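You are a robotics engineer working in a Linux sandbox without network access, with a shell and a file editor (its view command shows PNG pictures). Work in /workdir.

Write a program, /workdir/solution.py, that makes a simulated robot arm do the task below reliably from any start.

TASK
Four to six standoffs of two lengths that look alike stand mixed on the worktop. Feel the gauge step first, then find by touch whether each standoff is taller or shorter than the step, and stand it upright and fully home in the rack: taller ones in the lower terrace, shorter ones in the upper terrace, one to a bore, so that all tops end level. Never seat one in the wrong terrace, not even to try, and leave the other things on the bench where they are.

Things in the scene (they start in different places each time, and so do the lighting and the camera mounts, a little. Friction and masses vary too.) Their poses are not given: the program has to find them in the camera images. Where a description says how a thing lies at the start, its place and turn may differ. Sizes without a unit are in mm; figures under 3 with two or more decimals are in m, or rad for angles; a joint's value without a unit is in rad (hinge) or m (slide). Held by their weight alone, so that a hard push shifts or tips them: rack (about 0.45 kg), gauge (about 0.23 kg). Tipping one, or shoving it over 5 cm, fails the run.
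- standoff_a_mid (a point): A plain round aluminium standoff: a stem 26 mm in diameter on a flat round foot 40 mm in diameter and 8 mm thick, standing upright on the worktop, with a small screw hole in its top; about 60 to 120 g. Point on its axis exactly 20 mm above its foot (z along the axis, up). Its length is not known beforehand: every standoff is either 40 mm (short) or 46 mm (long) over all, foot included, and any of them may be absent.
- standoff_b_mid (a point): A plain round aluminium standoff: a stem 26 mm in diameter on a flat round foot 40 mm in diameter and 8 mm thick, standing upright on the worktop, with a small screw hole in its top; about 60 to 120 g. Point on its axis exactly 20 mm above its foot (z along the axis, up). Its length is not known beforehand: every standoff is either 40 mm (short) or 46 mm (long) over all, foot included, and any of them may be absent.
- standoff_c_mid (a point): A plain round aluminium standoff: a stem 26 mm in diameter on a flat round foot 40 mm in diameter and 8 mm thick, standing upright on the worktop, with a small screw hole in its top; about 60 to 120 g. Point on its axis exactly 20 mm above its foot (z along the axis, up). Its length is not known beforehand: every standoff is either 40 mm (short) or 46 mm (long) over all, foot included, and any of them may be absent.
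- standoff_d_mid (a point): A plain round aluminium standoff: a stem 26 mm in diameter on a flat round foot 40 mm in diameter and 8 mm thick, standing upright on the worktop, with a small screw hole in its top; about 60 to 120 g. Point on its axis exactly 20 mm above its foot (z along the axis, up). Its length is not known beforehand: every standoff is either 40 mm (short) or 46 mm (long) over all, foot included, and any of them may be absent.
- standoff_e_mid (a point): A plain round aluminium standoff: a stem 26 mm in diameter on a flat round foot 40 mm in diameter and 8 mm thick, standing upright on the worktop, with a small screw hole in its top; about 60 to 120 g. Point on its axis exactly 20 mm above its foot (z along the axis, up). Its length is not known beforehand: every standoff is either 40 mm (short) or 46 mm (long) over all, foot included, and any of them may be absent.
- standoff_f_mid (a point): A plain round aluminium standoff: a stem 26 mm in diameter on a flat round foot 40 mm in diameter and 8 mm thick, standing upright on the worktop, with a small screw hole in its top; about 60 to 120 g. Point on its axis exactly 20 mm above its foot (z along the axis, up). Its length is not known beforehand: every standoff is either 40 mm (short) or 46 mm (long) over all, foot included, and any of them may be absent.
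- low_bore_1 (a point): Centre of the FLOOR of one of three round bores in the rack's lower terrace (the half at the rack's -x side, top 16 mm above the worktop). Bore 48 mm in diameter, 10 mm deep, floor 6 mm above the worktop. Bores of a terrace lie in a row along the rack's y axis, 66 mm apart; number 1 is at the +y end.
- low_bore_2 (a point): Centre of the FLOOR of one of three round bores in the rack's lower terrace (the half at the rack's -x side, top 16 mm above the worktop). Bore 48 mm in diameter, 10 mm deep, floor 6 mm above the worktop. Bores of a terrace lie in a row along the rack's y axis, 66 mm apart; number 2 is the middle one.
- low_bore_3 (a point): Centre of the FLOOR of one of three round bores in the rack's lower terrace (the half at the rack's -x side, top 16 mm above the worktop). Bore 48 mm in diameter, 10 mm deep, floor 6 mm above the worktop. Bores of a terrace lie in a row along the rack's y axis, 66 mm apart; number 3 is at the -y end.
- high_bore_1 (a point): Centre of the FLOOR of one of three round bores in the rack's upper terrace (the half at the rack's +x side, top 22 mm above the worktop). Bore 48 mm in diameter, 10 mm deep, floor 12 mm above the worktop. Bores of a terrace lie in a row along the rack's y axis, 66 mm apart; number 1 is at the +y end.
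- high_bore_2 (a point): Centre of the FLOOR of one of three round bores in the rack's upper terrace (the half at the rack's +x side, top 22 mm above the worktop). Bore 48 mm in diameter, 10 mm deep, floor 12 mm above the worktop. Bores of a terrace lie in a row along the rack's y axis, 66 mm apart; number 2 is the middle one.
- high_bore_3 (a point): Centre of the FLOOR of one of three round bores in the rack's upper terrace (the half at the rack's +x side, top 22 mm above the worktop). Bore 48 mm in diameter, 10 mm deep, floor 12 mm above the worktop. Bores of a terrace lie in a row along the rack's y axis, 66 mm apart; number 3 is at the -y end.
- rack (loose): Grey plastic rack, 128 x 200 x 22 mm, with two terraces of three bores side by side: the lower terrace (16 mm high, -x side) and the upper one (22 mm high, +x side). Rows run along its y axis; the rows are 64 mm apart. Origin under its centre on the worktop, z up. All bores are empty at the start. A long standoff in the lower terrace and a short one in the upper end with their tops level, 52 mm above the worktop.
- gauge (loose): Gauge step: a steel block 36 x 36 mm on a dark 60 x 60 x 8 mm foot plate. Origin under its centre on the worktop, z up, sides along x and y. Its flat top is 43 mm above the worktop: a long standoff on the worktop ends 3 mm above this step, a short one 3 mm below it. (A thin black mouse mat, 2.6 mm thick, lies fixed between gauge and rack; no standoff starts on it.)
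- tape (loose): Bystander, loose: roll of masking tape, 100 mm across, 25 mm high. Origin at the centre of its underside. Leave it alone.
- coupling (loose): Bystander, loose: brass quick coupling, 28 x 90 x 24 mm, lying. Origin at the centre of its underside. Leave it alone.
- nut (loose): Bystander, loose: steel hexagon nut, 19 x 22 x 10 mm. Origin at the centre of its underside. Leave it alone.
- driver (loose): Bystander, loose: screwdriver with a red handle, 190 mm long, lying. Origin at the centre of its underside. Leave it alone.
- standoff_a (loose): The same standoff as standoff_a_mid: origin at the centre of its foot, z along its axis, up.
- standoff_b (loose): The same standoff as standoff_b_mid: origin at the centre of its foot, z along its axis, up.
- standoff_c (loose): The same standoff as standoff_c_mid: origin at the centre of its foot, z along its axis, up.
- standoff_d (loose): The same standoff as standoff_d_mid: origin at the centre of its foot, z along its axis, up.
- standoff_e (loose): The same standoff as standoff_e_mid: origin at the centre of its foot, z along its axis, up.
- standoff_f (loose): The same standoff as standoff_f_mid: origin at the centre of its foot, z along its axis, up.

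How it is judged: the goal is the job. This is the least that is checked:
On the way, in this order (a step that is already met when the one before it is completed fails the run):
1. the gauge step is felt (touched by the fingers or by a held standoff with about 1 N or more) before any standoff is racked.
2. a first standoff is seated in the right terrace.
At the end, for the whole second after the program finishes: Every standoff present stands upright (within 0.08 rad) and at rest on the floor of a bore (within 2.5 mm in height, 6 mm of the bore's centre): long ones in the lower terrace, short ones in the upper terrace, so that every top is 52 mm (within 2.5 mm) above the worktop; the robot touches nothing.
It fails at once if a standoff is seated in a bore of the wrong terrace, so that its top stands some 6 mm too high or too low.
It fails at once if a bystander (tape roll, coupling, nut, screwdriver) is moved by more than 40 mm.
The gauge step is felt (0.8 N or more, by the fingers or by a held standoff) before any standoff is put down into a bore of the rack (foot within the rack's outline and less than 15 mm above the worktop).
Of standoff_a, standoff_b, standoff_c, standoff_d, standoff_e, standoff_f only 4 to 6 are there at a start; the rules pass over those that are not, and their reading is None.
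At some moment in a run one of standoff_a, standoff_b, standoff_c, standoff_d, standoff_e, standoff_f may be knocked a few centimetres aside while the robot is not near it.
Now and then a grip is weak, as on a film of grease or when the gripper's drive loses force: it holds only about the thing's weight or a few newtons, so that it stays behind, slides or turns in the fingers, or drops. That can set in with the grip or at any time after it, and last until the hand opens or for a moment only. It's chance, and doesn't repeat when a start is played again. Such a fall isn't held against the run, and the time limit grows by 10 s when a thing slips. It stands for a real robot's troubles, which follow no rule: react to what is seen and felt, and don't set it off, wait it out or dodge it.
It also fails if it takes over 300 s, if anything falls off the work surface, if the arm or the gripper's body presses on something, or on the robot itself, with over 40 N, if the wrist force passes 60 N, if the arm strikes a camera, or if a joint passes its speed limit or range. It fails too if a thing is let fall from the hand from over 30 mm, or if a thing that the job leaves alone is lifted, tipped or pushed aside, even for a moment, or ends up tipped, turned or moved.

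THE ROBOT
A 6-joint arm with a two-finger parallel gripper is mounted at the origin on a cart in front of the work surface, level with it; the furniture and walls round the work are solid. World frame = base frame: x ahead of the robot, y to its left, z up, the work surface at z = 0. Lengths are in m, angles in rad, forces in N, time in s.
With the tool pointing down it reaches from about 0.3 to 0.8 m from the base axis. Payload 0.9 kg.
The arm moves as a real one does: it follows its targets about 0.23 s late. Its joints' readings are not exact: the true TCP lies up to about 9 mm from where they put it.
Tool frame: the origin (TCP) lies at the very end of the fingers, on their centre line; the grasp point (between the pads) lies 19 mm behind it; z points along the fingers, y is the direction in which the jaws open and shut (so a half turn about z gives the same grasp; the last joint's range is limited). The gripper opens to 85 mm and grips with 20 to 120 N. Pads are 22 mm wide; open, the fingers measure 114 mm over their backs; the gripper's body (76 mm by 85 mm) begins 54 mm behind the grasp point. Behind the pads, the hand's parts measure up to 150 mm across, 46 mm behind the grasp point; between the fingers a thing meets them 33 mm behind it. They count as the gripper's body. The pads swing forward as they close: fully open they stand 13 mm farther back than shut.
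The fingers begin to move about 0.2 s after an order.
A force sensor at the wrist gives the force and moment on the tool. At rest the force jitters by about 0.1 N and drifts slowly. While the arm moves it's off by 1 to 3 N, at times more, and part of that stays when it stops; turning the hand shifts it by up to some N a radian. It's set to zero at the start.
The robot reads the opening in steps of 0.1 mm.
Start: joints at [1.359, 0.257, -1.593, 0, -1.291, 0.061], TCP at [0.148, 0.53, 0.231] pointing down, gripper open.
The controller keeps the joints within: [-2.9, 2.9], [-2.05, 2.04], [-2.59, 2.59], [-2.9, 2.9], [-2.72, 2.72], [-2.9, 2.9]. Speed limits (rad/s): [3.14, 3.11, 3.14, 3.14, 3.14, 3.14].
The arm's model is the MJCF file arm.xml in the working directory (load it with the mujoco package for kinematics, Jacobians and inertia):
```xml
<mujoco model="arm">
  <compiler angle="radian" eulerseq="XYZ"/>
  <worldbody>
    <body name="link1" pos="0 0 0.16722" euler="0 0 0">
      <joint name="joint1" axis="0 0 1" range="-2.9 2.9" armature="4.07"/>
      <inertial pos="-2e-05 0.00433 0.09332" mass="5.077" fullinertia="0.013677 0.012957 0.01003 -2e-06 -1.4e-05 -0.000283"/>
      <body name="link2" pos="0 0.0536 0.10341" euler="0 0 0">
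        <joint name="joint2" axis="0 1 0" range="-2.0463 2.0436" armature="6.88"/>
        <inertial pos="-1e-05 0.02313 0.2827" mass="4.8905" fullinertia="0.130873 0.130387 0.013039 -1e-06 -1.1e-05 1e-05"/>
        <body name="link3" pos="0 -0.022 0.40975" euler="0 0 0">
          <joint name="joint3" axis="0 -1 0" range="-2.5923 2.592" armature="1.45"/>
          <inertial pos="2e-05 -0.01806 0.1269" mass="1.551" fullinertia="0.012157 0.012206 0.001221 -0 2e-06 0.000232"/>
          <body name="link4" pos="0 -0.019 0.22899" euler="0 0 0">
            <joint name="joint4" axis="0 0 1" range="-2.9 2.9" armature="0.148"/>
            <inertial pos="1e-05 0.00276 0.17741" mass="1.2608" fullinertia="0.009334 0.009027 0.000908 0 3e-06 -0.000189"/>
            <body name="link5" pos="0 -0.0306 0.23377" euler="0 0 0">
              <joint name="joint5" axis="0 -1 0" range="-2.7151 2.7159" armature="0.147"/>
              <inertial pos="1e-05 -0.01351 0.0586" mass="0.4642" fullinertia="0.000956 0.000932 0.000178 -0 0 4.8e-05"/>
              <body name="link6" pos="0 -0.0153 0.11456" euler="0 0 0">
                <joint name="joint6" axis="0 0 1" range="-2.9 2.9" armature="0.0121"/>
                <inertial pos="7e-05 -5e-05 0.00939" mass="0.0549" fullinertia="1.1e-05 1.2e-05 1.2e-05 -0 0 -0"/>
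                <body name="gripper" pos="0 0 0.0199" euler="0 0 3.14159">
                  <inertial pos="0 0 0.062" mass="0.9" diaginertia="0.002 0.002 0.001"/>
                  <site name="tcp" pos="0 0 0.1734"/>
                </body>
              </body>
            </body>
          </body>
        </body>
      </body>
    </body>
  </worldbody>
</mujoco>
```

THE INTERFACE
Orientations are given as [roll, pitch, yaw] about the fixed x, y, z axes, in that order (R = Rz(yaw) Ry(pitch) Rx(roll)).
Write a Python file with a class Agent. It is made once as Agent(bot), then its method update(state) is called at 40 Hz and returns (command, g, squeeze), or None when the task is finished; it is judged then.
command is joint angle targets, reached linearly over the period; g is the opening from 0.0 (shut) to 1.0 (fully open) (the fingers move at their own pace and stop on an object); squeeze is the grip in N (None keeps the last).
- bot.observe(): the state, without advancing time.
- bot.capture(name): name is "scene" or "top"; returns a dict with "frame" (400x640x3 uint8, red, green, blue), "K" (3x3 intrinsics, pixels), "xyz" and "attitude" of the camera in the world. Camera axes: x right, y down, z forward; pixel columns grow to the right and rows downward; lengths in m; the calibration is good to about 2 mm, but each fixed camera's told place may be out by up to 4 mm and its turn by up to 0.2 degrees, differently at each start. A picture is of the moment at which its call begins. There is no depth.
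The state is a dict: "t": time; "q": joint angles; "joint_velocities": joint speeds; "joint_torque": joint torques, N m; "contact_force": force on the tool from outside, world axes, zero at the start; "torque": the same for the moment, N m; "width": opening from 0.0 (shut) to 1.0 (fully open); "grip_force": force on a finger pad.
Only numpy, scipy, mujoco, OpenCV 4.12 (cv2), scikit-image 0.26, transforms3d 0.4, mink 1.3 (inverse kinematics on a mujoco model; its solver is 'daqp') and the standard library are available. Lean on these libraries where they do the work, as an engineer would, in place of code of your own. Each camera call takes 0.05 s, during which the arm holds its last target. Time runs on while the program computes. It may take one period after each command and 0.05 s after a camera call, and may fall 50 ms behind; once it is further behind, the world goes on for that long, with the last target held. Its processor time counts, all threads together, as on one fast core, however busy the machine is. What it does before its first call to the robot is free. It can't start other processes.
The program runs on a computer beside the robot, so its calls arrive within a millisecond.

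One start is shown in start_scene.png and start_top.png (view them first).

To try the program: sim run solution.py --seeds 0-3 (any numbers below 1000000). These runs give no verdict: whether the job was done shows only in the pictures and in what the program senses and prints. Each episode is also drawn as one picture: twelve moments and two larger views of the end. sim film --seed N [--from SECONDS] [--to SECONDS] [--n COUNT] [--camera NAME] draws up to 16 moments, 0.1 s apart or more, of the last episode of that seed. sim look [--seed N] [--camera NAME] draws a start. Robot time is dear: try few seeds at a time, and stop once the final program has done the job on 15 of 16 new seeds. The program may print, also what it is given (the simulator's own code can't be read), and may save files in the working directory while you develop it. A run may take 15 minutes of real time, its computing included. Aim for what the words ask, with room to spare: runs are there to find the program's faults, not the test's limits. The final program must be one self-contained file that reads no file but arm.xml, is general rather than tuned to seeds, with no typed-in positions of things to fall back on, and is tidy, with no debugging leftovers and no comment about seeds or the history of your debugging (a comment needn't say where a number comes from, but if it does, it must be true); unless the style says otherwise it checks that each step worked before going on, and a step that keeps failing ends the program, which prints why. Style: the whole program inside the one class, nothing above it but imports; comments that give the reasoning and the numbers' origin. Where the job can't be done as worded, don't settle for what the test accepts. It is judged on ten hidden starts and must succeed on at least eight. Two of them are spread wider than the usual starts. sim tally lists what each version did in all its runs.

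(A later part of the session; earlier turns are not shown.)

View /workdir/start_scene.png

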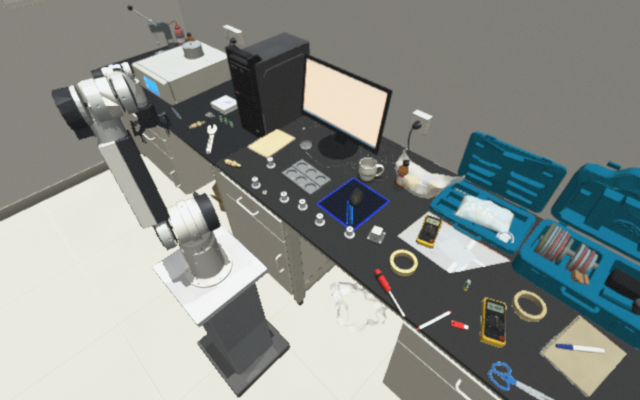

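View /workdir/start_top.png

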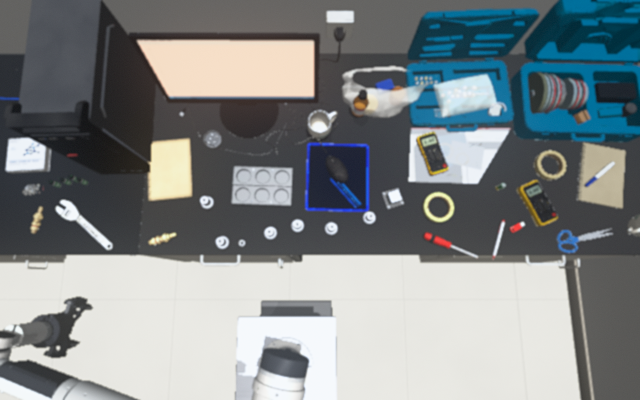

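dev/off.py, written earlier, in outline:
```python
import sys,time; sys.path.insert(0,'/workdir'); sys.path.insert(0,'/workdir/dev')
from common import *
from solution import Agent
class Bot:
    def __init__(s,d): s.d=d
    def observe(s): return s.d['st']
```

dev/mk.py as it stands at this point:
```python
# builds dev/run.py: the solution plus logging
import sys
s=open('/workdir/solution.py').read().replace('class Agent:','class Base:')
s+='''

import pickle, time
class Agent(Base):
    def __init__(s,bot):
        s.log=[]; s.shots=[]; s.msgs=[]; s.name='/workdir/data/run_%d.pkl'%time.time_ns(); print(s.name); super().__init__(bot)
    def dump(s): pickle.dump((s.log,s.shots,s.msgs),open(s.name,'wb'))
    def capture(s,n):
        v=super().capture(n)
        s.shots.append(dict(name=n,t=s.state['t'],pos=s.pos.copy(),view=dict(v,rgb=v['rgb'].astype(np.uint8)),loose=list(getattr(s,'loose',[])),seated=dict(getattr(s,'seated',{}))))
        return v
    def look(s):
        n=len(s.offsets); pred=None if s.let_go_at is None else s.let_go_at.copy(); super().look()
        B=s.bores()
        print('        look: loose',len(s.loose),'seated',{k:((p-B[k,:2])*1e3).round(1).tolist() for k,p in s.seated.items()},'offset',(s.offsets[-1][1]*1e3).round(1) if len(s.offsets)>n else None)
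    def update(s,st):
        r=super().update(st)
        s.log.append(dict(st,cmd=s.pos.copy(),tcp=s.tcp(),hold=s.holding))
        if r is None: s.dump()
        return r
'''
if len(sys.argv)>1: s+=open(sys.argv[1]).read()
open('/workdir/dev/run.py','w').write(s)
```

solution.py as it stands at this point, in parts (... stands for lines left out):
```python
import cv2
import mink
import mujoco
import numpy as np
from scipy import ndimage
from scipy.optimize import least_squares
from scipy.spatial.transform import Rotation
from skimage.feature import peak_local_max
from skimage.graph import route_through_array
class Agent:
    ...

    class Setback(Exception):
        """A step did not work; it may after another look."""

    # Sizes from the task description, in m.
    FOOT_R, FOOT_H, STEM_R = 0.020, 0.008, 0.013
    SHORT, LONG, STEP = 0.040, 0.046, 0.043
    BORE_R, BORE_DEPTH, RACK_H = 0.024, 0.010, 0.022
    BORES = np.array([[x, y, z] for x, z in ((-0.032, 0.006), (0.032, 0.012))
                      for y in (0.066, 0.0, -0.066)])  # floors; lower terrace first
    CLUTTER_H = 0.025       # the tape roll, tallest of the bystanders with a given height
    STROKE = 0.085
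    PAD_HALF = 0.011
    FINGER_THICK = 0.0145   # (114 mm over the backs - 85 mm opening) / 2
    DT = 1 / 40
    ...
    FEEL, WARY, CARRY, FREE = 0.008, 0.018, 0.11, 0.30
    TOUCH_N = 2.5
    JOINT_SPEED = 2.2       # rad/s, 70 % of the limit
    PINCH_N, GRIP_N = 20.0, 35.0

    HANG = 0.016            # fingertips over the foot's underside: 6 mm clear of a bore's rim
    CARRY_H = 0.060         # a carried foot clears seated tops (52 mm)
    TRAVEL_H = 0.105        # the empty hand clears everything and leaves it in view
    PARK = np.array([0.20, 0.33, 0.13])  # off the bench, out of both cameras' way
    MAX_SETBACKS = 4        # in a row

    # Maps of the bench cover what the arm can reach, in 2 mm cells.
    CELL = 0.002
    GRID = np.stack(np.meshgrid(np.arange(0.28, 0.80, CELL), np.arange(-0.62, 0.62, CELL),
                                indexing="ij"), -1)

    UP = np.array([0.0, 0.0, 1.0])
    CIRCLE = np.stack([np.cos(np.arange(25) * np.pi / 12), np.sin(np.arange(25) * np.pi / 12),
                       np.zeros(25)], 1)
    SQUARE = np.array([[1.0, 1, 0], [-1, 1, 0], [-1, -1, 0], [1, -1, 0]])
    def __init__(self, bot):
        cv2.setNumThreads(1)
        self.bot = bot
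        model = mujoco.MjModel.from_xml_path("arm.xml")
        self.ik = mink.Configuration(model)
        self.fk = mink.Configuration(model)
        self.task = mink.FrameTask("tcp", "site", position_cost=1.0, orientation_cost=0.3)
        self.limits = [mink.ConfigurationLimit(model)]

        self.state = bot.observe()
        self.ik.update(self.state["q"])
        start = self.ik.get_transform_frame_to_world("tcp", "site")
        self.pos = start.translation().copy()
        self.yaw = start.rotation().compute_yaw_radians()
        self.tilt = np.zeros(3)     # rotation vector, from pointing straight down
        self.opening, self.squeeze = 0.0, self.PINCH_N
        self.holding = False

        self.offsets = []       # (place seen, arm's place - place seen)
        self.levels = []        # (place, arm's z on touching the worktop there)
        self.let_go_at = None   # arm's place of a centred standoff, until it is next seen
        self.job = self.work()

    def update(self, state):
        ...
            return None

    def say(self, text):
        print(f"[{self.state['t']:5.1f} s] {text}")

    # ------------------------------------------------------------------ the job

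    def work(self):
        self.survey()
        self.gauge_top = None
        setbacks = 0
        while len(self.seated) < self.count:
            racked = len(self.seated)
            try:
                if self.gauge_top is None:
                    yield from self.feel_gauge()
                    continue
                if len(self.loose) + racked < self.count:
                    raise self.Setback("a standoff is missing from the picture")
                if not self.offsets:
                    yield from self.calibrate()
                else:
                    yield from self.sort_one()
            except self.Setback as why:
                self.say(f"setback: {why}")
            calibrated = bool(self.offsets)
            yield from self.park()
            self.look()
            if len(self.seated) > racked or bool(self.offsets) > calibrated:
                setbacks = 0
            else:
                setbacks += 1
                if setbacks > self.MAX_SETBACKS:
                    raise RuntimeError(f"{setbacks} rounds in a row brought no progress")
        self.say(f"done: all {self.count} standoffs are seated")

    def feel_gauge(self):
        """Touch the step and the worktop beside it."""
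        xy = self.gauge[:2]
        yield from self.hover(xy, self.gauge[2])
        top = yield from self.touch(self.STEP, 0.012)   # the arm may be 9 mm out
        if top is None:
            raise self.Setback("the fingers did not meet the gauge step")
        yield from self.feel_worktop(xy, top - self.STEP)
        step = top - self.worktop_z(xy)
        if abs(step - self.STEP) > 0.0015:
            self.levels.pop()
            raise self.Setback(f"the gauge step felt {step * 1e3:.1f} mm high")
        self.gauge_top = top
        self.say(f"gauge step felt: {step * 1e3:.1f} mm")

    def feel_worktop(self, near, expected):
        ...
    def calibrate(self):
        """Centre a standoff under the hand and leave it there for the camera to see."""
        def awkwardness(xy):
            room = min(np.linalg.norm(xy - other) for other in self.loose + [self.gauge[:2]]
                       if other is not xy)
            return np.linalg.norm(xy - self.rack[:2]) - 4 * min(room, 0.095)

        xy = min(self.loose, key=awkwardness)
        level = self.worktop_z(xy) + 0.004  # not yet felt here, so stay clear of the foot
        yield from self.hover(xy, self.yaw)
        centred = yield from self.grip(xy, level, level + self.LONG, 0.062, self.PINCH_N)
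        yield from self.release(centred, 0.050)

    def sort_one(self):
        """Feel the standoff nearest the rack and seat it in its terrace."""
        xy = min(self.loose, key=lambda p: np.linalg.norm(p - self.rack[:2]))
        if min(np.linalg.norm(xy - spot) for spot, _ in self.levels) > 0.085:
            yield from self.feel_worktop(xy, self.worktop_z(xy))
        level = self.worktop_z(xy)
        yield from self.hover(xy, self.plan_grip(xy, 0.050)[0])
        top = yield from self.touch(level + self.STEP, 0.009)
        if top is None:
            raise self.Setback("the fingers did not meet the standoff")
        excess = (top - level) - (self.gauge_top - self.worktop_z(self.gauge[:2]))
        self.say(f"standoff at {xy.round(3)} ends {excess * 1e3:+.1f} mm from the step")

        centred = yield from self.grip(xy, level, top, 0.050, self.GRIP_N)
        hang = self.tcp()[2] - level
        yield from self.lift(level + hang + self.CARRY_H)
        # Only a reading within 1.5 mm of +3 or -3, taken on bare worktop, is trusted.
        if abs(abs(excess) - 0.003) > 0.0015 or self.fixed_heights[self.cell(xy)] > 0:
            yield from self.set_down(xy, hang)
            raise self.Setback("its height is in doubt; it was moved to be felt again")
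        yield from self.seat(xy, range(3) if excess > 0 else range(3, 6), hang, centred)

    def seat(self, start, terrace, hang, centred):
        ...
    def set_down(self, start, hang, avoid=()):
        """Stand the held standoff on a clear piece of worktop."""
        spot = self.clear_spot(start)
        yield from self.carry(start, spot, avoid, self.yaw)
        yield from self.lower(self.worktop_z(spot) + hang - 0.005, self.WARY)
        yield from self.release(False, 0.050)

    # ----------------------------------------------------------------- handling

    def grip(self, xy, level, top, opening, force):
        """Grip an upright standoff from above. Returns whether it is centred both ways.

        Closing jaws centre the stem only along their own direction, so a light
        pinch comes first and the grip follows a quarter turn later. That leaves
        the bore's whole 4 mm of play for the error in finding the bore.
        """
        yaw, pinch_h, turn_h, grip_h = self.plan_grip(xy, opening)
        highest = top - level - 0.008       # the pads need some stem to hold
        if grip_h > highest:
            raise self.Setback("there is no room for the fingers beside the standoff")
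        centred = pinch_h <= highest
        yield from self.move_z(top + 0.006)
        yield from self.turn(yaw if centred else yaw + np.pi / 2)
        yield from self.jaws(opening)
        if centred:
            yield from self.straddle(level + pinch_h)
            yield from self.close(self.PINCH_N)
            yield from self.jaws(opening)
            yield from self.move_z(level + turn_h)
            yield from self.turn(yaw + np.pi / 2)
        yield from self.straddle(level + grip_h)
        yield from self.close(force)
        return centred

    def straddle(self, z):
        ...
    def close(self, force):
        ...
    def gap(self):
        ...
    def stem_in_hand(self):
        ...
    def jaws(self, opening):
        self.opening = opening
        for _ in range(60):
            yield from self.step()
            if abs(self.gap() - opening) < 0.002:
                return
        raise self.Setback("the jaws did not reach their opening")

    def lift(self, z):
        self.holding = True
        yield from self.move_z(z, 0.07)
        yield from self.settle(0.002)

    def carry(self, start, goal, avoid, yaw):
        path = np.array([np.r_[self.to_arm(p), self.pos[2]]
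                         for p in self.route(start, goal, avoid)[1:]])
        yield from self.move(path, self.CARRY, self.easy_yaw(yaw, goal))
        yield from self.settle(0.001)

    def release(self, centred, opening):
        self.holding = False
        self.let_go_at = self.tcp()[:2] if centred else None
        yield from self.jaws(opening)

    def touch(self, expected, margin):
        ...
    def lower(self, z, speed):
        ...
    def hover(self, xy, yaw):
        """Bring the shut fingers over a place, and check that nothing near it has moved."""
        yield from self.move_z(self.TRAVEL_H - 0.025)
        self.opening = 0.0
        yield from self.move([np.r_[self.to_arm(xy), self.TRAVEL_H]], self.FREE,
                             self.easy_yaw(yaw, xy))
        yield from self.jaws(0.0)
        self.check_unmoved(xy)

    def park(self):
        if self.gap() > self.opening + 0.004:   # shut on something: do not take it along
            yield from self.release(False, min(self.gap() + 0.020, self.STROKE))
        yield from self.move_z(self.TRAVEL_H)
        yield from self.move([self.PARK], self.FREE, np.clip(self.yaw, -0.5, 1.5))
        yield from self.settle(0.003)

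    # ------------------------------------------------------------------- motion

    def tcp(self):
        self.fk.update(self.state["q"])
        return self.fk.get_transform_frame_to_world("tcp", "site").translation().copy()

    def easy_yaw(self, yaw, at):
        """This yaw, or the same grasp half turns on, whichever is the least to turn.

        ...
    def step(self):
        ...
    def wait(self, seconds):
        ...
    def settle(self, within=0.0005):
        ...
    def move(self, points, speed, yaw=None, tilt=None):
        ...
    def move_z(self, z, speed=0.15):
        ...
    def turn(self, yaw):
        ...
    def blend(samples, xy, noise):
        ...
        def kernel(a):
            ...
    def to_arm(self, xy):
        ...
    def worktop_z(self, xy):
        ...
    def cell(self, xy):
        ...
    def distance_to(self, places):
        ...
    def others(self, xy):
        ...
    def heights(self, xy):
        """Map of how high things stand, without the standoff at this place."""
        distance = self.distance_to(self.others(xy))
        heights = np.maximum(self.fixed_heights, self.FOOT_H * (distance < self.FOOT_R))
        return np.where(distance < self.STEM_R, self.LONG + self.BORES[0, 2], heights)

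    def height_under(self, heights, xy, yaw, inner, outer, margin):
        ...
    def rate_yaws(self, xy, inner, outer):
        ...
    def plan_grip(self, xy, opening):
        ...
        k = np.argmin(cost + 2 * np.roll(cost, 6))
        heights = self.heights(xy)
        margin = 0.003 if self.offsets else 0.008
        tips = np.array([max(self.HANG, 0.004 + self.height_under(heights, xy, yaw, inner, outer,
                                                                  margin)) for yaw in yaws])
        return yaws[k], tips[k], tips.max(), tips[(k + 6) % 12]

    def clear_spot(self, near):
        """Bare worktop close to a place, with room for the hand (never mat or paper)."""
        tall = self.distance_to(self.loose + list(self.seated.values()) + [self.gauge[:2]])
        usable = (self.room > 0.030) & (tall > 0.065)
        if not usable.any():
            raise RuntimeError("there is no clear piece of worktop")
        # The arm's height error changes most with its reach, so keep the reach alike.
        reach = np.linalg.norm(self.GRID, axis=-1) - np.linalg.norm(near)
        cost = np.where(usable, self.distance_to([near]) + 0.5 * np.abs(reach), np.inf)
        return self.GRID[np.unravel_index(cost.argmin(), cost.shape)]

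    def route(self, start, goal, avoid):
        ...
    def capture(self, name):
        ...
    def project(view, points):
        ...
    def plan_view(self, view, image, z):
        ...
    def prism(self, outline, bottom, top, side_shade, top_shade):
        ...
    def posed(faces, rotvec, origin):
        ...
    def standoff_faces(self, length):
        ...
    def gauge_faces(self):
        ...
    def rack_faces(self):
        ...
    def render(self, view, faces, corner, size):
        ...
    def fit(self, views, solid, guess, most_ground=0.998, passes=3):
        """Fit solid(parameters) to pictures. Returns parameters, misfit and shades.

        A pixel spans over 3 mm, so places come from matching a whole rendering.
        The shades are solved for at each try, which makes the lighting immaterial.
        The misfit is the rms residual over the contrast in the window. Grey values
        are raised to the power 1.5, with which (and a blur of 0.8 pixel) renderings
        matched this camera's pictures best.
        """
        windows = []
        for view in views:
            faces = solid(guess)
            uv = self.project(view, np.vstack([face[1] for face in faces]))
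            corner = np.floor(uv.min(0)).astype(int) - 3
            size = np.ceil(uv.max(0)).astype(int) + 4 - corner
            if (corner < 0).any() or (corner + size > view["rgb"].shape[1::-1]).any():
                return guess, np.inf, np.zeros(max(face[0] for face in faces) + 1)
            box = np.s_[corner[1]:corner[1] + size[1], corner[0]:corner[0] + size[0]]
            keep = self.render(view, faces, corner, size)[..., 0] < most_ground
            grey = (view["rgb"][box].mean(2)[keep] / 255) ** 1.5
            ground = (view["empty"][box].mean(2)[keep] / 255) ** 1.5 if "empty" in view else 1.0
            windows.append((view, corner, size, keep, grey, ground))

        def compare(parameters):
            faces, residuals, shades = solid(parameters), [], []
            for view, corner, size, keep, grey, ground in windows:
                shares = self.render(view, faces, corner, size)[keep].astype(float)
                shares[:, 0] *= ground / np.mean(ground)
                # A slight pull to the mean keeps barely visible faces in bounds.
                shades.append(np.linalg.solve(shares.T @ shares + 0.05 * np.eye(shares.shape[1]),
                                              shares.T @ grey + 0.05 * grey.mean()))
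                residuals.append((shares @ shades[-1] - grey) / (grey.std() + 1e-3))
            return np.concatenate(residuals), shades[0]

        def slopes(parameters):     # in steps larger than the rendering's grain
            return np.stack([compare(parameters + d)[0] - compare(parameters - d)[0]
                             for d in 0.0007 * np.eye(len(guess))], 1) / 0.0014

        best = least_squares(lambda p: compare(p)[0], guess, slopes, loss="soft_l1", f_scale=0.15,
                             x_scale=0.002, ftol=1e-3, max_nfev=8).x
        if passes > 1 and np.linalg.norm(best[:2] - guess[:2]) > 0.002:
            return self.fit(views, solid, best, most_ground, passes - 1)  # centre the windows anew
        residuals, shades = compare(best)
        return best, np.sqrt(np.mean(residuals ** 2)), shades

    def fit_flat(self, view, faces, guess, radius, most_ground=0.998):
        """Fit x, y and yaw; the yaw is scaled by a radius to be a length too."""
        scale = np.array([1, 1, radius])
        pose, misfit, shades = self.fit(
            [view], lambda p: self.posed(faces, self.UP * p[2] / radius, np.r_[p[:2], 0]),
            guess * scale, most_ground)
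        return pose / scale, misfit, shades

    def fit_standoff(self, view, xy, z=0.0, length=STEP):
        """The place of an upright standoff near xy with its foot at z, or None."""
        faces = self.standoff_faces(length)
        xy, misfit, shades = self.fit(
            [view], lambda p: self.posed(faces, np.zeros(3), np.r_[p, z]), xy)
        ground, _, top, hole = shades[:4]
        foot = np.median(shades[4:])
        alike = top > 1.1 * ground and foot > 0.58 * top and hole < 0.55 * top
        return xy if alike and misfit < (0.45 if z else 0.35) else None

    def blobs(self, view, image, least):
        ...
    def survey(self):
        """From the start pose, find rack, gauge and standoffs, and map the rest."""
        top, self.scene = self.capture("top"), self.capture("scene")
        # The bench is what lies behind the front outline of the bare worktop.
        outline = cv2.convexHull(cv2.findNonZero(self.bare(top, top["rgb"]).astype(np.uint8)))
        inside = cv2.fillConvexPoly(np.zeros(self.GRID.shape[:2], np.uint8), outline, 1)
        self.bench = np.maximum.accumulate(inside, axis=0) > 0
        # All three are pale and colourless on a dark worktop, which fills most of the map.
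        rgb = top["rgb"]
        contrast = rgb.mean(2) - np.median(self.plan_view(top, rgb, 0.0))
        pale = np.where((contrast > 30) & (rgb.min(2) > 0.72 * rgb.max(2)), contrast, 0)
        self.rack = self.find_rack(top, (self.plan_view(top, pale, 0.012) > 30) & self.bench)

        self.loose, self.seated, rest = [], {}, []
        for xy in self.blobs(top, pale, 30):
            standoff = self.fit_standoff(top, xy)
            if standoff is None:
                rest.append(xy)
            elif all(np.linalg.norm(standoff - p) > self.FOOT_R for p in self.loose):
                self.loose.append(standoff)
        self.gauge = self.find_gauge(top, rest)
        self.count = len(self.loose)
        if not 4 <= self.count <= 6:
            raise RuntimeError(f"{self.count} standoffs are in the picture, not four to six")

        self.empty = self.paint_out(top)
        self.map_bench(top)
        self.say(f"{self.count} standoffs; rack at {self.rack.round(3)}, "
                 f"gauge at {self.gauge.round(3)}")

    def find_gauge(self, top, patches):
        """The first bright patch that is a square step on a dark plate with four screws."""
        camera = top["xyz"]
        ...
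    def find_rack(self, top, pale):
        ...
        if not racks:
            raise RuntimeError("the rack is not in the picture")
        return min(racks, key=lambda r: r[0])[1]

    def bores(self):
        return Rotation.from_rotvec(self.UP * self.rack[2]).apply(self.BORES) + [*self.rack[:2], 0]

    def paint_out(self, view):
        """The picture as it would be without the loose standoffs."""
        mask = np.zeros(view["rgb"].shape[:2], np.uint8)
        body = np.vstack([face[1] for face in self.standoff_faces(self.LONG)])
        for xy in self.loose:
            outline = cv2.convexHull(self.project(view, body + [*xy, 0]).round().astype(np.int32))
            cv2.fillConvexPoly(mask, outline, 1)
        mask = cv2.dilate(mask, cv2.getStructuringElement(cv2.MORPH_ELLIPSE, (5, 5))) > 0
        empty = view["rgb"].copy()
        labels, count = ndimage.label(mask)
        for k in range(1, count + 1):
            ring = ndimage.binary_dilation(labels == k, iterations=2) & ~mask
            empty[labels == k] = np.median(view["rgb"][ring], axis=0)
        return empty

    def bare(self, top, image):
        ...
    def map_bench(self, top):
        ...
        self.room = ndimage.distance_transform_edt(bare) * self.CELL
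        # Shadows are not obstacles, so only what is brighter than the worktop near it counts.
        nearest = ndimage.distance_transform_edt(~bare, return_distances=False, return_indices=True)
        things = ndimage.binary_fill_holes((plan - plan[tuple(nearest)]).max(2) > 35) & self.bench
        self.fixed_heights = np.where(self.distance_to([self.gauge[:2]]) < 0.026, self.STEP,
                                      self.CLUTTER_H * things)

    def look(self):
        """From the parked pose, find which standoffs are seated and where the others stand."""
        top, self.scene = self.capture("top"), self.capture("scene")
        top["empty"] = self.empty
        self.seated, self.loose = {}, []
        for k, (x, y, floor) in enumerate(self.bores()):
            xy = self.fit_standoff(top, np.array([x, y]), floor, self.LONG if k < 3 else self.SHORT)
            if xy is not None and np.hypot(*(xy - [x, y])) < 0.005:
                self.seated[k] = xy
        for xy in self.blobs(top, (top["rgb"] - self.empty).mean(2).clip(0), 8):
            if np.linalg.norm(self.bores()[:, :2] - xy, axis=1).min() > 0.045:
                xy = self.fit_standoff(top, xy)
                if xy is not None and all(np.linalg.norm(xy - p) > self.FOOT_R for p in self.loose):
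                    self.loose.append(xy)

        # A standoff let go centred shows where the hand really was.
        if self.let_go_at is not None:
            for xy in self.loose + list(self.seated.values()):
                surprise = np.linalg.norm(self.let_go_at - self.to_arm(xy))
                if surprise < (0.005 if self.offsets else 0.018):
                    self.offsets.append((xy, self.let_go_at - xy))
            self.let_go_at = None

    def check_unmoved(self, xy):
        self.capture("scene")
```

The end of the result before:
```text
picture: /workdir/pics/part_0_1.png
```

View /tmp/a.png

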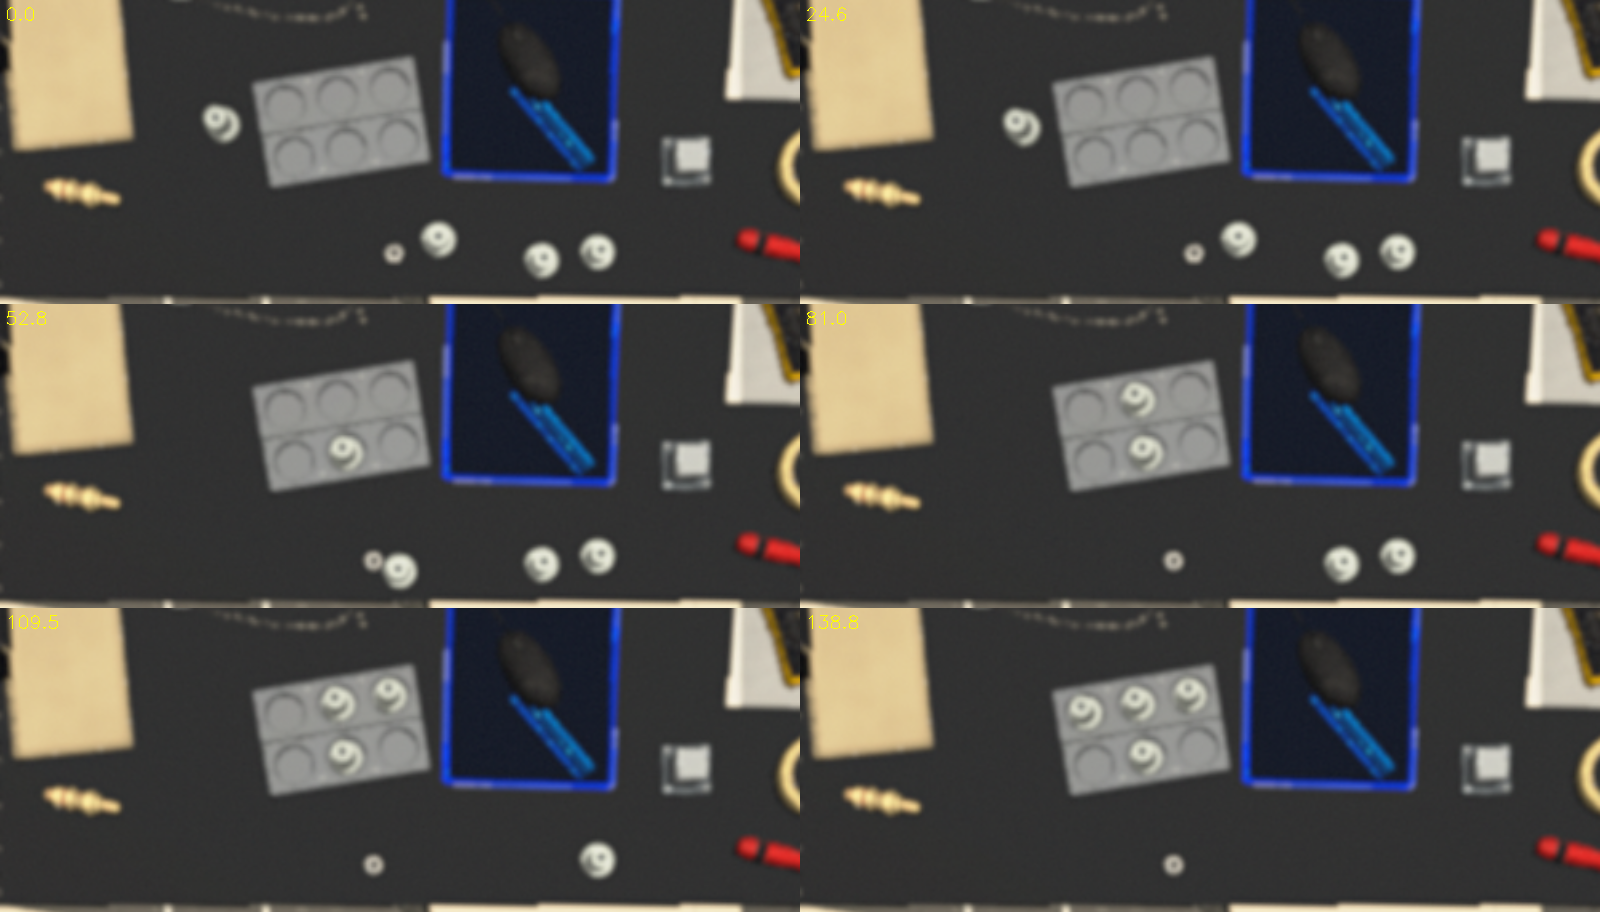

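```bash
cd /workdir; python3 - <<'E'
s=open('solution.py').read()

# ---- the job
a=s.index("    def work(self)"); b=s.index("    def feel_gauge")
s=s[:a]+'''    def work(self):
        self.survey()
        idle = 0
        while len(self.home) < self.count:
            before = len(self.home)
            try:
                yield from self.round()
            except self.Setback as why:
                self.say(f"setback: {why}")
            yield from self.park()
            self.look()
            idle = 0 if len(self.home) > before else idle + 1
            if idle >= self.MAX_IDLE_ROUNDS:
                raise RuntimeError(f"{idle} rounds in a row seated nothing")
        self.say(f"done: all {self.count} standoffs are seated")

    def round(self):
        """Do what is most pressing, going by the last look."""
        if self.gauge_top is None:
            yield from self.feel_gauge()
        if self.loose and not self.offsets:
            yield from self.calibrate()
        elif self.racked.keys() - self.home:
            yield from self.prove(min(self.racked.keys() - self.home))
        elif len(self.loose) + len(self.racked) < self.count:
            yield from self.rescue(self.unexplained)
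        else:
            yield from self.sort_one()

'''+s[b:]
s=s.replace("    MAX_SETBACKS = 4        # in a row\n","    MAX_IDLE_ROUNDS = 6     # calibrating and a rescue each take a round that seats nothing\n")
s=s.replace('''        self.offsets = []       #''','''        self.gauge_top = None   # arm's z on touching the step
        self.loose = []         # places of the standoffs seen standing outside the rack
        self.racked = {}        # bore number: place of the standoff seen in it
        self.home = set()       # bores whose standoff was also felt to be fully down
        self.unexplained = []   # other new things in the picture
        self.alarm = None       # place of a standoff that seemed to have moved
        self.offsets = []       #''')
s=s.replace("        self.loose, self.seated, rest = [], {}, []\n","        rest = []\n")
s=s.replace("self.seated","self.racked")

a=s.index("        level = self.worktop_z(xy) + 0.004"); b=s.index("    def sort_one")
s=s[:a]+'''        level = self.worktop_z(xy)
        yield from self.hover(xy, self.plan_grip(xy, 0.062)[0])
        # Nothing was felt here yet: open wide, and stay 4 mm further from the foot.
        centred = yield from self.grip(xy, level + 0.004, level + self.LONG + 0.004, 0.062)
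        if centred and np.linalg.norm(xy - self.rack[:2]) < 0.17:
            yield from self.release(centred)
        else:
            # The frames also differ by a turn, some 1 mm in 100, so match them by the rack.
            yield from self.lift()
            yield from self.set_down(xy, self.bores()[1, :2], centred=centred)

'''+s[b:]
a=s.index("        centred = yield from self.grip(xy, level, top, 0.050"); b=s.index("    # ----------------------------------------------------------------- handling")
s=s[:a]+'''        centred = yield from self.grip(xy, level, top, 0.050)
        hang = self.tcp()[2] - level
        yield from self.lift()
        # Only a reading within 1.5 mm of +3 or -3, taken on bare worktop, is trusted.
        if abs(abs(excess) - 0.003) > 0.0015 or self.fixed_heights[self.cell(xy)] > 0:
            yield from self.set_down(xy, xy)
            raise self.Setback("its height is in doubt; it was moved to be felt again")
        yield from self.seat(xy, range(3) if excess > 0 else range(3, 6), hang, centred)

    def seat(self, start, terrace, hang, centred):
        """Carry the held standoff to a free bore and lower it on to the floor."""
        bores = self.bores()
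        free = [k for k in terrace if k not in self.racked]
        if not free:
            yield from self.set_down(start, start)
            raise self.Setback("its terrace is full")
        # The nearest bore, but never both ends before the middle, which would be walled in.
        if len(free) == 2 and terrace[1] in free:
            free = [terrace[1]]
        k = min(free, key=lambda k: np.linalg.norm(bores[k, :2] - start))
        xy = bores[k, :2]
        wrong = np.delete(bores[:, :2], terrace, axis=0)
        yield from self.carry(start, xy, wrong, self.easy_yaw(self.rack[2], xy))

        # Down slowly all the way: a standoff that has slid in the fingers lands early.
        floor = self.worktop_z(xy) + bores[k, 2] + hang
        met = yield from self.lower(floor + self.BORE_DEPTH + 0.003, self.WARY)
        if met is None:
            met = yield from self.lower(floor - 0.004, self.FEEL)
        early = self.tcp()[2] - floor
        # On the rim it would stop a whole bore's depth early, or more.
        if early > 0.6 * self.BORE_DEPTH:
            yield from self.lift()
            yield from self.set_down(xy, xy, wrong)
            if not self.home:
                self.offsets = []   # no seat has borne them out yet
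            raise self.Setback(f"it stopped {early * 1e3:.0f} mm above the bore's floor")
        sure = met is not None and abs(early) < 0.002
        yield from self.release(centred and sure, 0.042)
        if sure:
            self.home.add(k)
        self.say(f"let go in {self.bore_name(k)}, {early * 1e3:+.1f} mm from the expected depth")

    def prove(self, k):
        """Feel the top of a standoff that was not felt going home: it may lean on the rim."""
        xy = self.racked[k]
        wanted = self.worktop_z(xy) + self.TOPS_H
        yield from self.hover(xy, self.rack[2])
        top = yield from self.touch(wanted + 0.005, 0.012)
        if top is not None and abs(top - wanted) < 0.002:
            self.home.add(k)
            self.say(f"the standoff in {self.bore_name(k)} is home")
        else:
            del self.racked[k]
            yield from self.rescue([xy])

    @staticmethod
    def bore_name(k):
        return f"bore {k % 3 + 1} of the {'lower' if k < 3 else 'upper'} terrace"

    def rescue(self, places):
        """Stand up a standoff that leans, lies, or stands on the rack.

        The jaws take the stem from both sides of the plane it leans in, and the hand
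        then rights it by leaning the other way. A lying one is 1.77 rad from upright.
        The hand leans 0.5 rad to take it and 1.0 rad to put it down (its body is
        then still 30 mm up); the standoff falls the remaining 0.3 rad on to its foot.
        """
        foot, axis = self.find_stray(places)
        lean = np.arccos(axis[2])
        self.say(f"a standoff at {foot.round(3)} leans by {lean:.2f} rad; standing it up")
        xy = (foot + 0.028 * axis)[:2]      # the middle of the stem
        if lean < 0.15:
            lean, heading = 0.0, self.plan_grip(xy, 0.054)[0] + np.pi / 2
        else:
            heading = np.arctan2(axis[1], axis[0])
        take = np.clip(lean - 1.2, 0, 0.5)
        put = min(lean - take, 1.0)

        # The tips go 10 mm past the stem's axis, but keep 3 mm off what it lies on.
        tilt = self.lean_to(heading, take)
        tips = foot + 0.028 * axis - 0.010 * Rotation.from_rotvec(tilt).apply(self.UP)
        ground = max(foot[2] - self.FOOT_R * np.sin(lean), 0)
        z = self.worktop_z(xy) + max(tips[2], ground + 0.003 + self.PAD_HALF * np.sin(take))
        yield from self.hover(tips[:2], heading)
        facing = self.yaw - heading         # whole half turns
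        yield from self.move([self.pos], self.FREE, tilt=tilt)
        yield from self.jaws(0.054)
        yield from self.move_z(z + 0.045)
        yield from self.settle(0.002)
        if (yield from self.lower(z, self.WARY)) is not None:
            yield from self.move_z(self.tcp()[2] + 0.005)   # the pads swing forward as they close
        yield from self.close(self.GRIP_N)
        yield from self.lift()
        yield from self.move([self.pos], self.FREE, tilt=np.zeros(3))

        spot, side = self.leaning_spot(xy) if put > 0.5 else (self.clear_spot(xy), heading + np.pi)
        bearing = np.arctan2(spot[1], spot[0])
        yaw = bearing + (side + np.pi + facing - bearing + np.pi) % (2 * np.pi) - np.pi
        yield from self.carry(xy, spot, self.bores()[:, :2], yaw)
        yield from self.move([self.pos], self.FREE, tilt=self.lean_to(side, put))
        yield from self.put_down()

    @staticmethod
    def lean_to(heading, angle):
        return angle * np.array([-np.sin(heading), np.cos(heading), 0])

    def set_down(self, start, near, avoid=(), centred=False):
        """Stand the held standoff on a clear piece of worktop."""
        spot = self.clear_spot(near)
        yield from self.carry(start, spot, avoid, self.easy_yaw(self.yaw, spot))
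        yield from self.put_down(centred)

    def put_down(self, centred=False):
        """Lower the held standoff until it stands, or the fingertips reach its foot."""
        yield from self.settle(0.002)
        yield from self.lower(self.worktop_z(self.pos[:2]) + self.FOOT_H + 0.002, self.WARY)
        yield from self.release(centred)

'''+s[b:]
s=s.replace("def grip(self, xy, level, top, opening, force):","def grip(self, xy, level, top, opening):").replace("        yield from self.close(force)\n","        yield from self.close(self.GRIP_N)\n")
s=s.replace('''    def lift(self, z):
        self.holding = True
        yield from self.move_z(z, 0.07)
''','''    def lift(self):
        """Raise the held standoff; if it stays behind, the jaws shut and `step` notices."""
        self.holding = True
        yield from self.move_z(self.tcp()[2] + self.CARRY_H, 0.07)
''')
s=s.replace("self.move(path, self.CARRY, self.easy_yaw(yaw, goal))","self.move(path, self.CARRY, yaw)")
s=s.replace("def release(self, centred, opening):","def release(self, centred, opening=0.050):")
s=s.replace("        yield from self.move_z(self.TRAVEL_H - 0.025)\n","        yield from self.move_z(max(self.pos[2], self.TOPS_H + 0.025))\n")
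a=s.index("    def park(self)"); b=s.index("    # ------------------------------------------------------------------- motion")
s=s[:a]+'''    def park(self):
        if self.holding:
            yield from self.put_down()
        elif self.gap() > self.opening + 0.004:     # shut on something: do not take it along
            yield from self.release(False, min(self.gap() + 0.020, self.STROKE))
        yield from self.move_z(max(self.pos[2], self.TRAVEL_H))
        yield from self.move([self.pos], self.FREE, tilt=np.zeros(3))
        yield from self.move([self.PARK], self.FREE, np.clip(self.yaw, -0.5, 1.5))
        yield from self.settle(0.003)

'''+s[b:]
s=s.replace("    BORE_R, BORE_DEPTH, RACK_H = 0.024, 0.010, 0.022","    BORE_R, BORE_DEPTH, TOPS_H = 0.024, 0.010, 0.052")
s=s.replace("self.LONG + self.BORES[0, 2], heights)","self.TOPS_H, heights)")

a=s.index("    def clear_spot"); b=s.index("    def route")
s=s[:a]+'''    def headroom(self):
        """Map of the distance to the nearest standoff or the gauge."""
        return self.distance_to(self.loose + list(self.racked.values()) + [self.gauge[:2]])

    def clear_spot(self, near, allowed=True):
        """Bare worktop close to a place, with room for the hand (never mat or paper)."""
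        reach = np.linalg.norm(self.GRID, axis=-1)
        usable = (self.room > 0.030) & (self.headroom() > 0.065) & (reach < 0.70) & allowed
        if not usable.any():
            raise RuntimeError("there is no clear piece of worktop")
        # The arm's height error changes most with its reach, so keep the reach alike.
        cost = self.distance_to([near]) + 0.5 * np.abs(reach - np.linalg.norm(near))
        return self.GRID[np.unravel_index(np.where(usable, cost, np.inf).argmin(), cost.shape)]

    def leaning_spot(self, near):
        """A clear spot, and the heading in which the hand has room to lean there.

        It leans across the arm, which keeps the wrist well away from its singularity.
        Its widest part is then 70 mm from the spot and low enough to meet a standoff.
        """
        headroom, bearing = self.headroom(), np.arctan2(self.GRID[..., 1], self.GRID[..., 0])
        sides = np.stack([bearing + np.pi / 2, bearing - np.pi / 2])
        room = headroom[self.cell(self.GRID + 0.07 * np.stack([np.cos(sides), np.sin(sides)], -1))]
        spot = self.clear_spot(near, (room.max(0) > 0.10) & (self.room > 0.045))
        i, j = self.cell(spot)
        return spot, sides[room[:, i, j].argmax(), i, j]

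'''+s[b:]

# ---- vision
s=s.replace('''        top, self.scene = self.capture("top"), self.capture("scene")
        # The bench''','''        self.top, self.scene = top, _ = self.capture("top"), self.capture("scene")
        self.first_scene = self.scene
        # The bench''')
s=s.replace('''        self.empty = self.paint_out(top)
        self.map_bench(top)
''','''        # The bench as it would look without standoffs: each is painted out in the worktop's colour.
        self.empty = rgb.copy()
        for xy in self.loose:
            mask = self.silhouettes(top, [xy])
            self.empty[mask] = np.median(rgb[ndimage.binary_dilation(mask) & ~mask], axis=0)
        self.map_bench(top)
''')
a=s.index("    def paint_out"); b=s.index("    def bare")
s=s[:a]+'''    def silhouettes(self, view, places):
        """Pixels covered by standoffs at these places, with two more for the blur."""
        mask = np.zeros(view["rgb"].shape[:2], np.uint8)
        body = np.vstack([face[1] for face in self.standoff_faces(self.TOPS_H)])
        for xy in places:
            outline = cv2.convexHull(self.project(view, body + [*xy, 0]).round().astype(np.int32))
            cv2.fillConvexPoly(mask, outline, 1)
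        return cv2.dilate(mask, cv2.getStructuringElement(cv2.MORPH_ELLIPSE, (5, 5))) > 0

'''+s[b:]
a=s.index("    def look(self)")
s=s[:a]+'''    def look(self):
        """From the parked pose, find which bores are filled and where the other standoffs are."""
        self.top, self.scene = top, _ = self.capture("top"), self.capture("scene")
        top["empty"] = self.empty
        bores = self.bores()
        self.racked, self.loose, self.unexplained = {}, [], []
        for k, (x, y, floor) in enumerate(bores):
            xy = self.fit_standoff(top, np.array([x, y]), floor, self.TOPS_H - floor)
            if xy is not None and np.hypot(*(xy - [x, y])) < 0.0055:
                self.racked[k] = xy
        self.home &= self.racked.keys()
        for patch in self.blobs(top, (top["rgb"] - self.empty).mean(2).clip(0), 6):
            if any(np.linalg.norm(patch - p) < 0.025 for p in [*self.loose, *self.racked.values()]):
                continue
            xy = self.fit_standoff(top, patch)
            if xy is None or self.over_rack(xy):
                self.unexplained.append(patch)
            elif all(np.linalg.norm(xy - p) > self.FOOT_R for p in self.loose):
                self.loose.append(xy)
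        seen = [*self.loose, *self.racked.values()]

        # A standoff let go centred shows where the hand really was, unless it was knocked since.
        if self.let_go_at is not None:
            for xy in seen:
                surprise = np.linalg.norm(self.let_go_at - self.to_arm(xy))
                if surprise < (0.004 if self.offsets else 0.018):
                    self.offsets.append((xy, self.let_go_at - xy))
            self.let_go_at = None

        # A knocked standoff shoves other things along, so keep the maps up to date.
        if len(seen) == self.count:
            self.empty = np.where(self.silhouettes(top, seen)[..., None], self.empty, top["rgb"])
            rack = self.fit_flat(dict(self.top, rgb=self.empty, empty=None), self.rack_faces(),
                                 self.rack, 0.1)[0]
            if np.linalg.norm((rack - self.rack) * [1, 1, 0.1]) > 0.001:
                self.rack = rack
            self.map_bench(top)

        # If the last alarm was false (a shadow, say), it would be raised again: skip it once.
        if self.alarm is not None and not any(np.linalg.norm(p - self.alarm) < 0.003 for p in seen):
            self.alarm = None
        self.skip_check, self.alarm = self.alarm is not None, None

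    def over_rack(self, xy):
        """Whether a foot here would overlap the rack by more than a fit can be out."""
        local = Rotation.from_rotvec(-self.UP * self.rack[2]).apply([*(xy - self.rack[:2]), 0])
        return np.linalg.norm((np.abs(local[:2]) - [0.064, 0.100]).clip(0)) < self.FOOT_R - 0.003

    def check_unmoved(self, xy):
        """Make sure that no standoff near the hand was knocked aside since the last look.

        The scene camera sees in under the hovering hand. An unmoved standoff
        matched its earlier picture with a correlation over 0.8, even in shadow.
        """
        if self.skip_check:
            return
        view = self.capture("scene")
        now, then = view["rgb"].mean(2), self.scene["rgb"].mean(2)
        hand = self.project(view, self.pos + np.outer(np.linspace(0.04, 0.30, 27), self.UP))
        for place in self.loose:
            uv = self.project(view, np.r_[place, self.STEP / 2])
            if np.linalg.norm(place - xy) > 0.15 or np.linalg.norm(hand - uv, axis=1).min() < 18:
                continue    # too far to matter, or hidden by the hand
            u, v = uv.round().astype(int)
            match = cv2.matchTemplate(now[v - 12:v + 13, u - 10:u + 11],
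                                      then[v - 8:v + 9, u - 6:u + 7], cv2.TM_CCOEFF_NORMED)
            if match[3:6, 3:6].max() < max(0.7, match.max()):
                self.alarm = place
                raise self.Setback(f"the standoff at {place.round(3)} has moved")

    def stray_faces(self, view, middle, axis):
        """A standoff in any attitude. Shades: 1 stem, 2 its end, 3 foot's edge, 4 foot's face."""
        foot = self.prism(self.CIRCLE * self.FOOT_R, 0, self.FOOT_H, 3, 4)
        stem = self.prism(self.CIRCLE * self.STEM_R, self.FOOT_H, self.STEP, 1, 2)
        if (view["xyz"] - middle) @ axis > 0:
            faces = foot + stem + [(5, self.CIRCLE * 0.003 + self.STEP * self.UP)]
        else:
            faces = [stem[0], foot[0], (4, self.CIRCLE * self.FOOT_R)]
        turn = self.lean_to(np.arctan2(axis[1], axis[0]), np.arccos(np.clip(axis[2], -1, 1)))
        return self.posed(faces, turn, middle - 0.020 * axis)

    def find_stray(self, places):
        """Foot and axis of a standoff in any attitude near one of these places.

        Many attitudes are tried in the top picture; the best are refined in both.
        """
        # Shift the scene camera so that it sees the rack where the top camera does.
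        shift = self.first_rack - self.fit_flat(self.first_scene, self.rack_faces(),
                                                self.first_rack, 0.1)[0]
        scene = dict(self.scene, xyz=self.scene["xyz"] + [*shift[:2], 0])
        attitudes = [(0.0, 0.0)] + [(heading, lean) for lean in (0.35, 1.77)
                                    for heading in np.arange(8) * np.pi / 4]
        tries = []
        for xy in places[:3]:
            height = 0.016 * self.over_rack(xy)
            for heading, lean in attitudes:
                frame = Rotation.from_rotvec(self.lean_to(heading, lean))
                z = height + (0.016 if lean > 1 else 0.022)
                place, misfit, _ = self.fit(
                    [self.top], lambda p, view: self.stray_faces(view, np.r_[p, z],
                                                                 frame.apply(self.UP)), xy)
                tries.append((misfit, np.r_[place, z], frame))

        def axis_of(p, frame):  # tilts are scaled by 20 mm to be lengths too
            return (frame * Rotation.from_rotvec([*p[3:] / 0.02, 0])).apply(self.UP)

        refined = []
        for _, middle, frame in sorted(tries, key=lambda t: t[0])[:4]:
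            p, misfit, _ = self.fit(
                [self.top, scene], lambda p, view: self.stray_faces(view, p[:3], axis_of(p, frame)),
                np.r_[middle, 0, 0])
            refined.append((misfit, p[:3], axis_of(p, frame)))
        misfit, middle, axis = min(refined, key=lambda r: r[0], default=(np.inf, None, None))
        if misfit > 0.6:
            raise self.Setback("a standoff is missing from the pictures")
        return middle - 0.020 * axis, axis
'''
s=s.replace("        self.offsets = []       # (place seen","        self.skip_check = False\n        self.offsets = []       # (place seen")
s=s.replace("self.rack = self.find_rack(top, (self.plan_view(top, pale, 0.012) > 30) & self.bench)","self.rack = self.find_rack(top, (self.plan_view(top, pale, 0.012) > 30) & self.bench)\n        self.first_rack = self.rack")
s=s.replace("faces = solid(guess)","faces = solid(guess, view)")
s=s.replace('''            faces, residuals, shades = solid(parameters), [], []
            for view, corner, size, keep, grey, ground in windows:
                shares = self.render(view, faces, corner, size)[keep].astype(float)
''','''            residuals, shades = [], []
            for view, corner, size, keep, grey, ground in windows:
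                shares = self.render(view, solid(parameters, view), corner, size)[keep].astype(float)
''')
s=s.replace("Fit solid(parameters) to","Fit solid(parameters, view) to")
s=s.replace("lambda p: self.posed","lambda p, _: self.posed")
s=s.replace('''            ground = (view["empty"][box].mean(2)[keep] / 255) ** 1.5 if "empty" in view else 1.0
''','''            empty = view.get("empty")
            ground = 1.0 if empty is None else (empty[box].mean(2)[keep] / 255) ** 1.5
''')
open('solution.py','w').write(s)
E
sed -i 's/\.seated/.racked/g; s/'"'seated',{}"'/'"'racked',{}"'/' dev/mk.py dev/an.py dev/off.py
cat > dev/kin.py <<'E'
from off import *
d=load()[0]
def go(a,g):
    for c in g: a.Q.append(c[0])
bad=0
for xy in ([.38,0],[.45,.0],[.55,.1],[.66,.1],[.4,.38],[.42,-.42],[.55,-.35]):
    xy=np.array(xy); b=np.arctan2(xy[1],xy[0]); out=[]
    for lean,hs in ((.5,np.arange(12)*np.pi/6+b),(1.,[b+np.pi/2,b-np.pi/2])):
      for h in hs:
       for f in ((None,) if lean<1 else (0,np.pi)):
        a=Agent(Bot(d)); a.Q=[]
        try:
            yaw=a.easy_yaw(h,xy) if f is None else b+(h+f-b+np.pi)%(2*np.pi)-np.pi
            go(a,a.move([np.r_[xy,.105]],.3,yaw)); n=len(a.Q); go(a,a.move([a.pos],.3,tilt=a.lean_to(h,lean))); go(a,a.move_z(.01)); go(a,a.move_z(.08)); go(a,a.move([a.pos],.3,tilt=np.zeros(3)))
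            Q=np.array(a.Q[n:]); out.append('%.1f/%.2f/%.1f%s'%(abs(Q[:,3]).max(),abs(Q[:,4]).min(),abs(Q[:,5]).max(),'' if abs(Q[-1,3])<.1 else '!'))
        except RuntimeError as e: out.append('FAIL')
    print(xy,' '.join(out))
E
OMP_NUM_THREADS=1 python3 dev/kin.py
```

```text
[0.38 0.  ] 0.0/0.89/0.1 0.2/0.89/0.4 0.4/0.89/1.0 0.6/0.89/1.5 0.9/0.65/2.3 FAIL FAIL 1.0/0.41/1.6 0.8/0.71/2.0 0.6/0.89/2.3 0.4/0.89/1.1 0.2/0.89/0.6 0.8/0.89/1.5 0.8/0.89/2.8 0.8/0.89/1.7 0.8/0.89/2.7
[0.45 0.  ] 0.0/0.91/0.1 0.2/0.91/0.4 0.4/0.91/1.0 0.6/0.91/1.5 0.9/0.66/2.2 1.3/0.34/2.0 FAIL 0.9/0.40/1.5 0.8/0.72/1.9 0.6/0.91/2.2 0.4/0.91/1.1 0.2/0.91/0.6 0.8/0.91/1.5 0.8/0.91/2.7 0.9/0.91/1.6 0.9/0.91/2.6
[0.55 0.1 ] 0.0/0.99/0.1 0.2/0.99/0.5 0.4/0.99/1.0 0.6/0.99/1.5 0.8/0.70/2.0 1.1/0.36/1.7 0.4/0.10/0.4 0.8/0.42/1.3 0.7/0.76/1.8 0.6/0.99/2.1 0.4/0.99/1.1 0.2/0.99/0.6 0.9/0.99/1.5 0.9/0.99/2.6 0.9/0.99/1.6 0.9/0.99/2.4
[0.66 0.1 ] 0.0/1.11/0.0 0.2/1.11/0.5 0.4/1.11/1.0 0.5/1.11/1.5 0.7/0.77/1.8 0.8/0.43/1.4 0.1/0.22/0.2 0.6/0.49/1.1 0.7/0.84/1.6 0.5/1.11/2.0 0.4/1.11/1.1 0.2/1.11/0.6 0.9/1.11/1.5 0.9/1.11/2.4 0.9/1.11/1.6 0.9/1.11/2.3
[0.4  0.38] 0.0/0.98/0.1 0.2/0.98/0.5 0.4/0.98/1.0 0.6/0.98/1.5 0.8/0.69/2.0 1.1/0.36/1.7 0.4/0.09/0.5 0.8/0.42/1.3 0.7/0.76/1.8 0.6/0.98/2.1 0.4/0.98/1.1 0.2/0.98/0.6 0.9/0.98/1.5 0.9/0.98/2.6 0.9/0.98/1.6 0.9/0.98/2.4
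[ 0.42 -0.42] 0.0/1.02/0.1 0.2/1.02/0.5 0.4/1.02/1.0 0.6/1.02/1.5 0.8/0.72/1.9 1.0/0.38/1.6 0.3/0.14/0.3 0.7/0.44/1.3 0.7/0.78/1.7 0.6/1.02/2.1 0.4/1.02/1.1 0.2/1.02/0.6 0.9/1.02/1.5 0.9/1.02/2.5 0.9/1.02/1.6 0.9/1.02/2.4
[ 0.55 -0.35] 0.0/1.09/0.1 0.2/1.09/0.5 0.4/1.09/1.0 0.5/1.09/1.5 0.7/0.76/1.8 0.9/0.41/1.5 0.2/0.21/0.2 0.7/0.48/1.2 0.7/0.82/1.7 0.5/1.09/2.0 0.4/1.09/1.1 0.2/1.09/0.6 0.9/1.09/1.5 0.9/1.09/2.4 0.9/1.09/1.6 0.9/1.09/2.3
```

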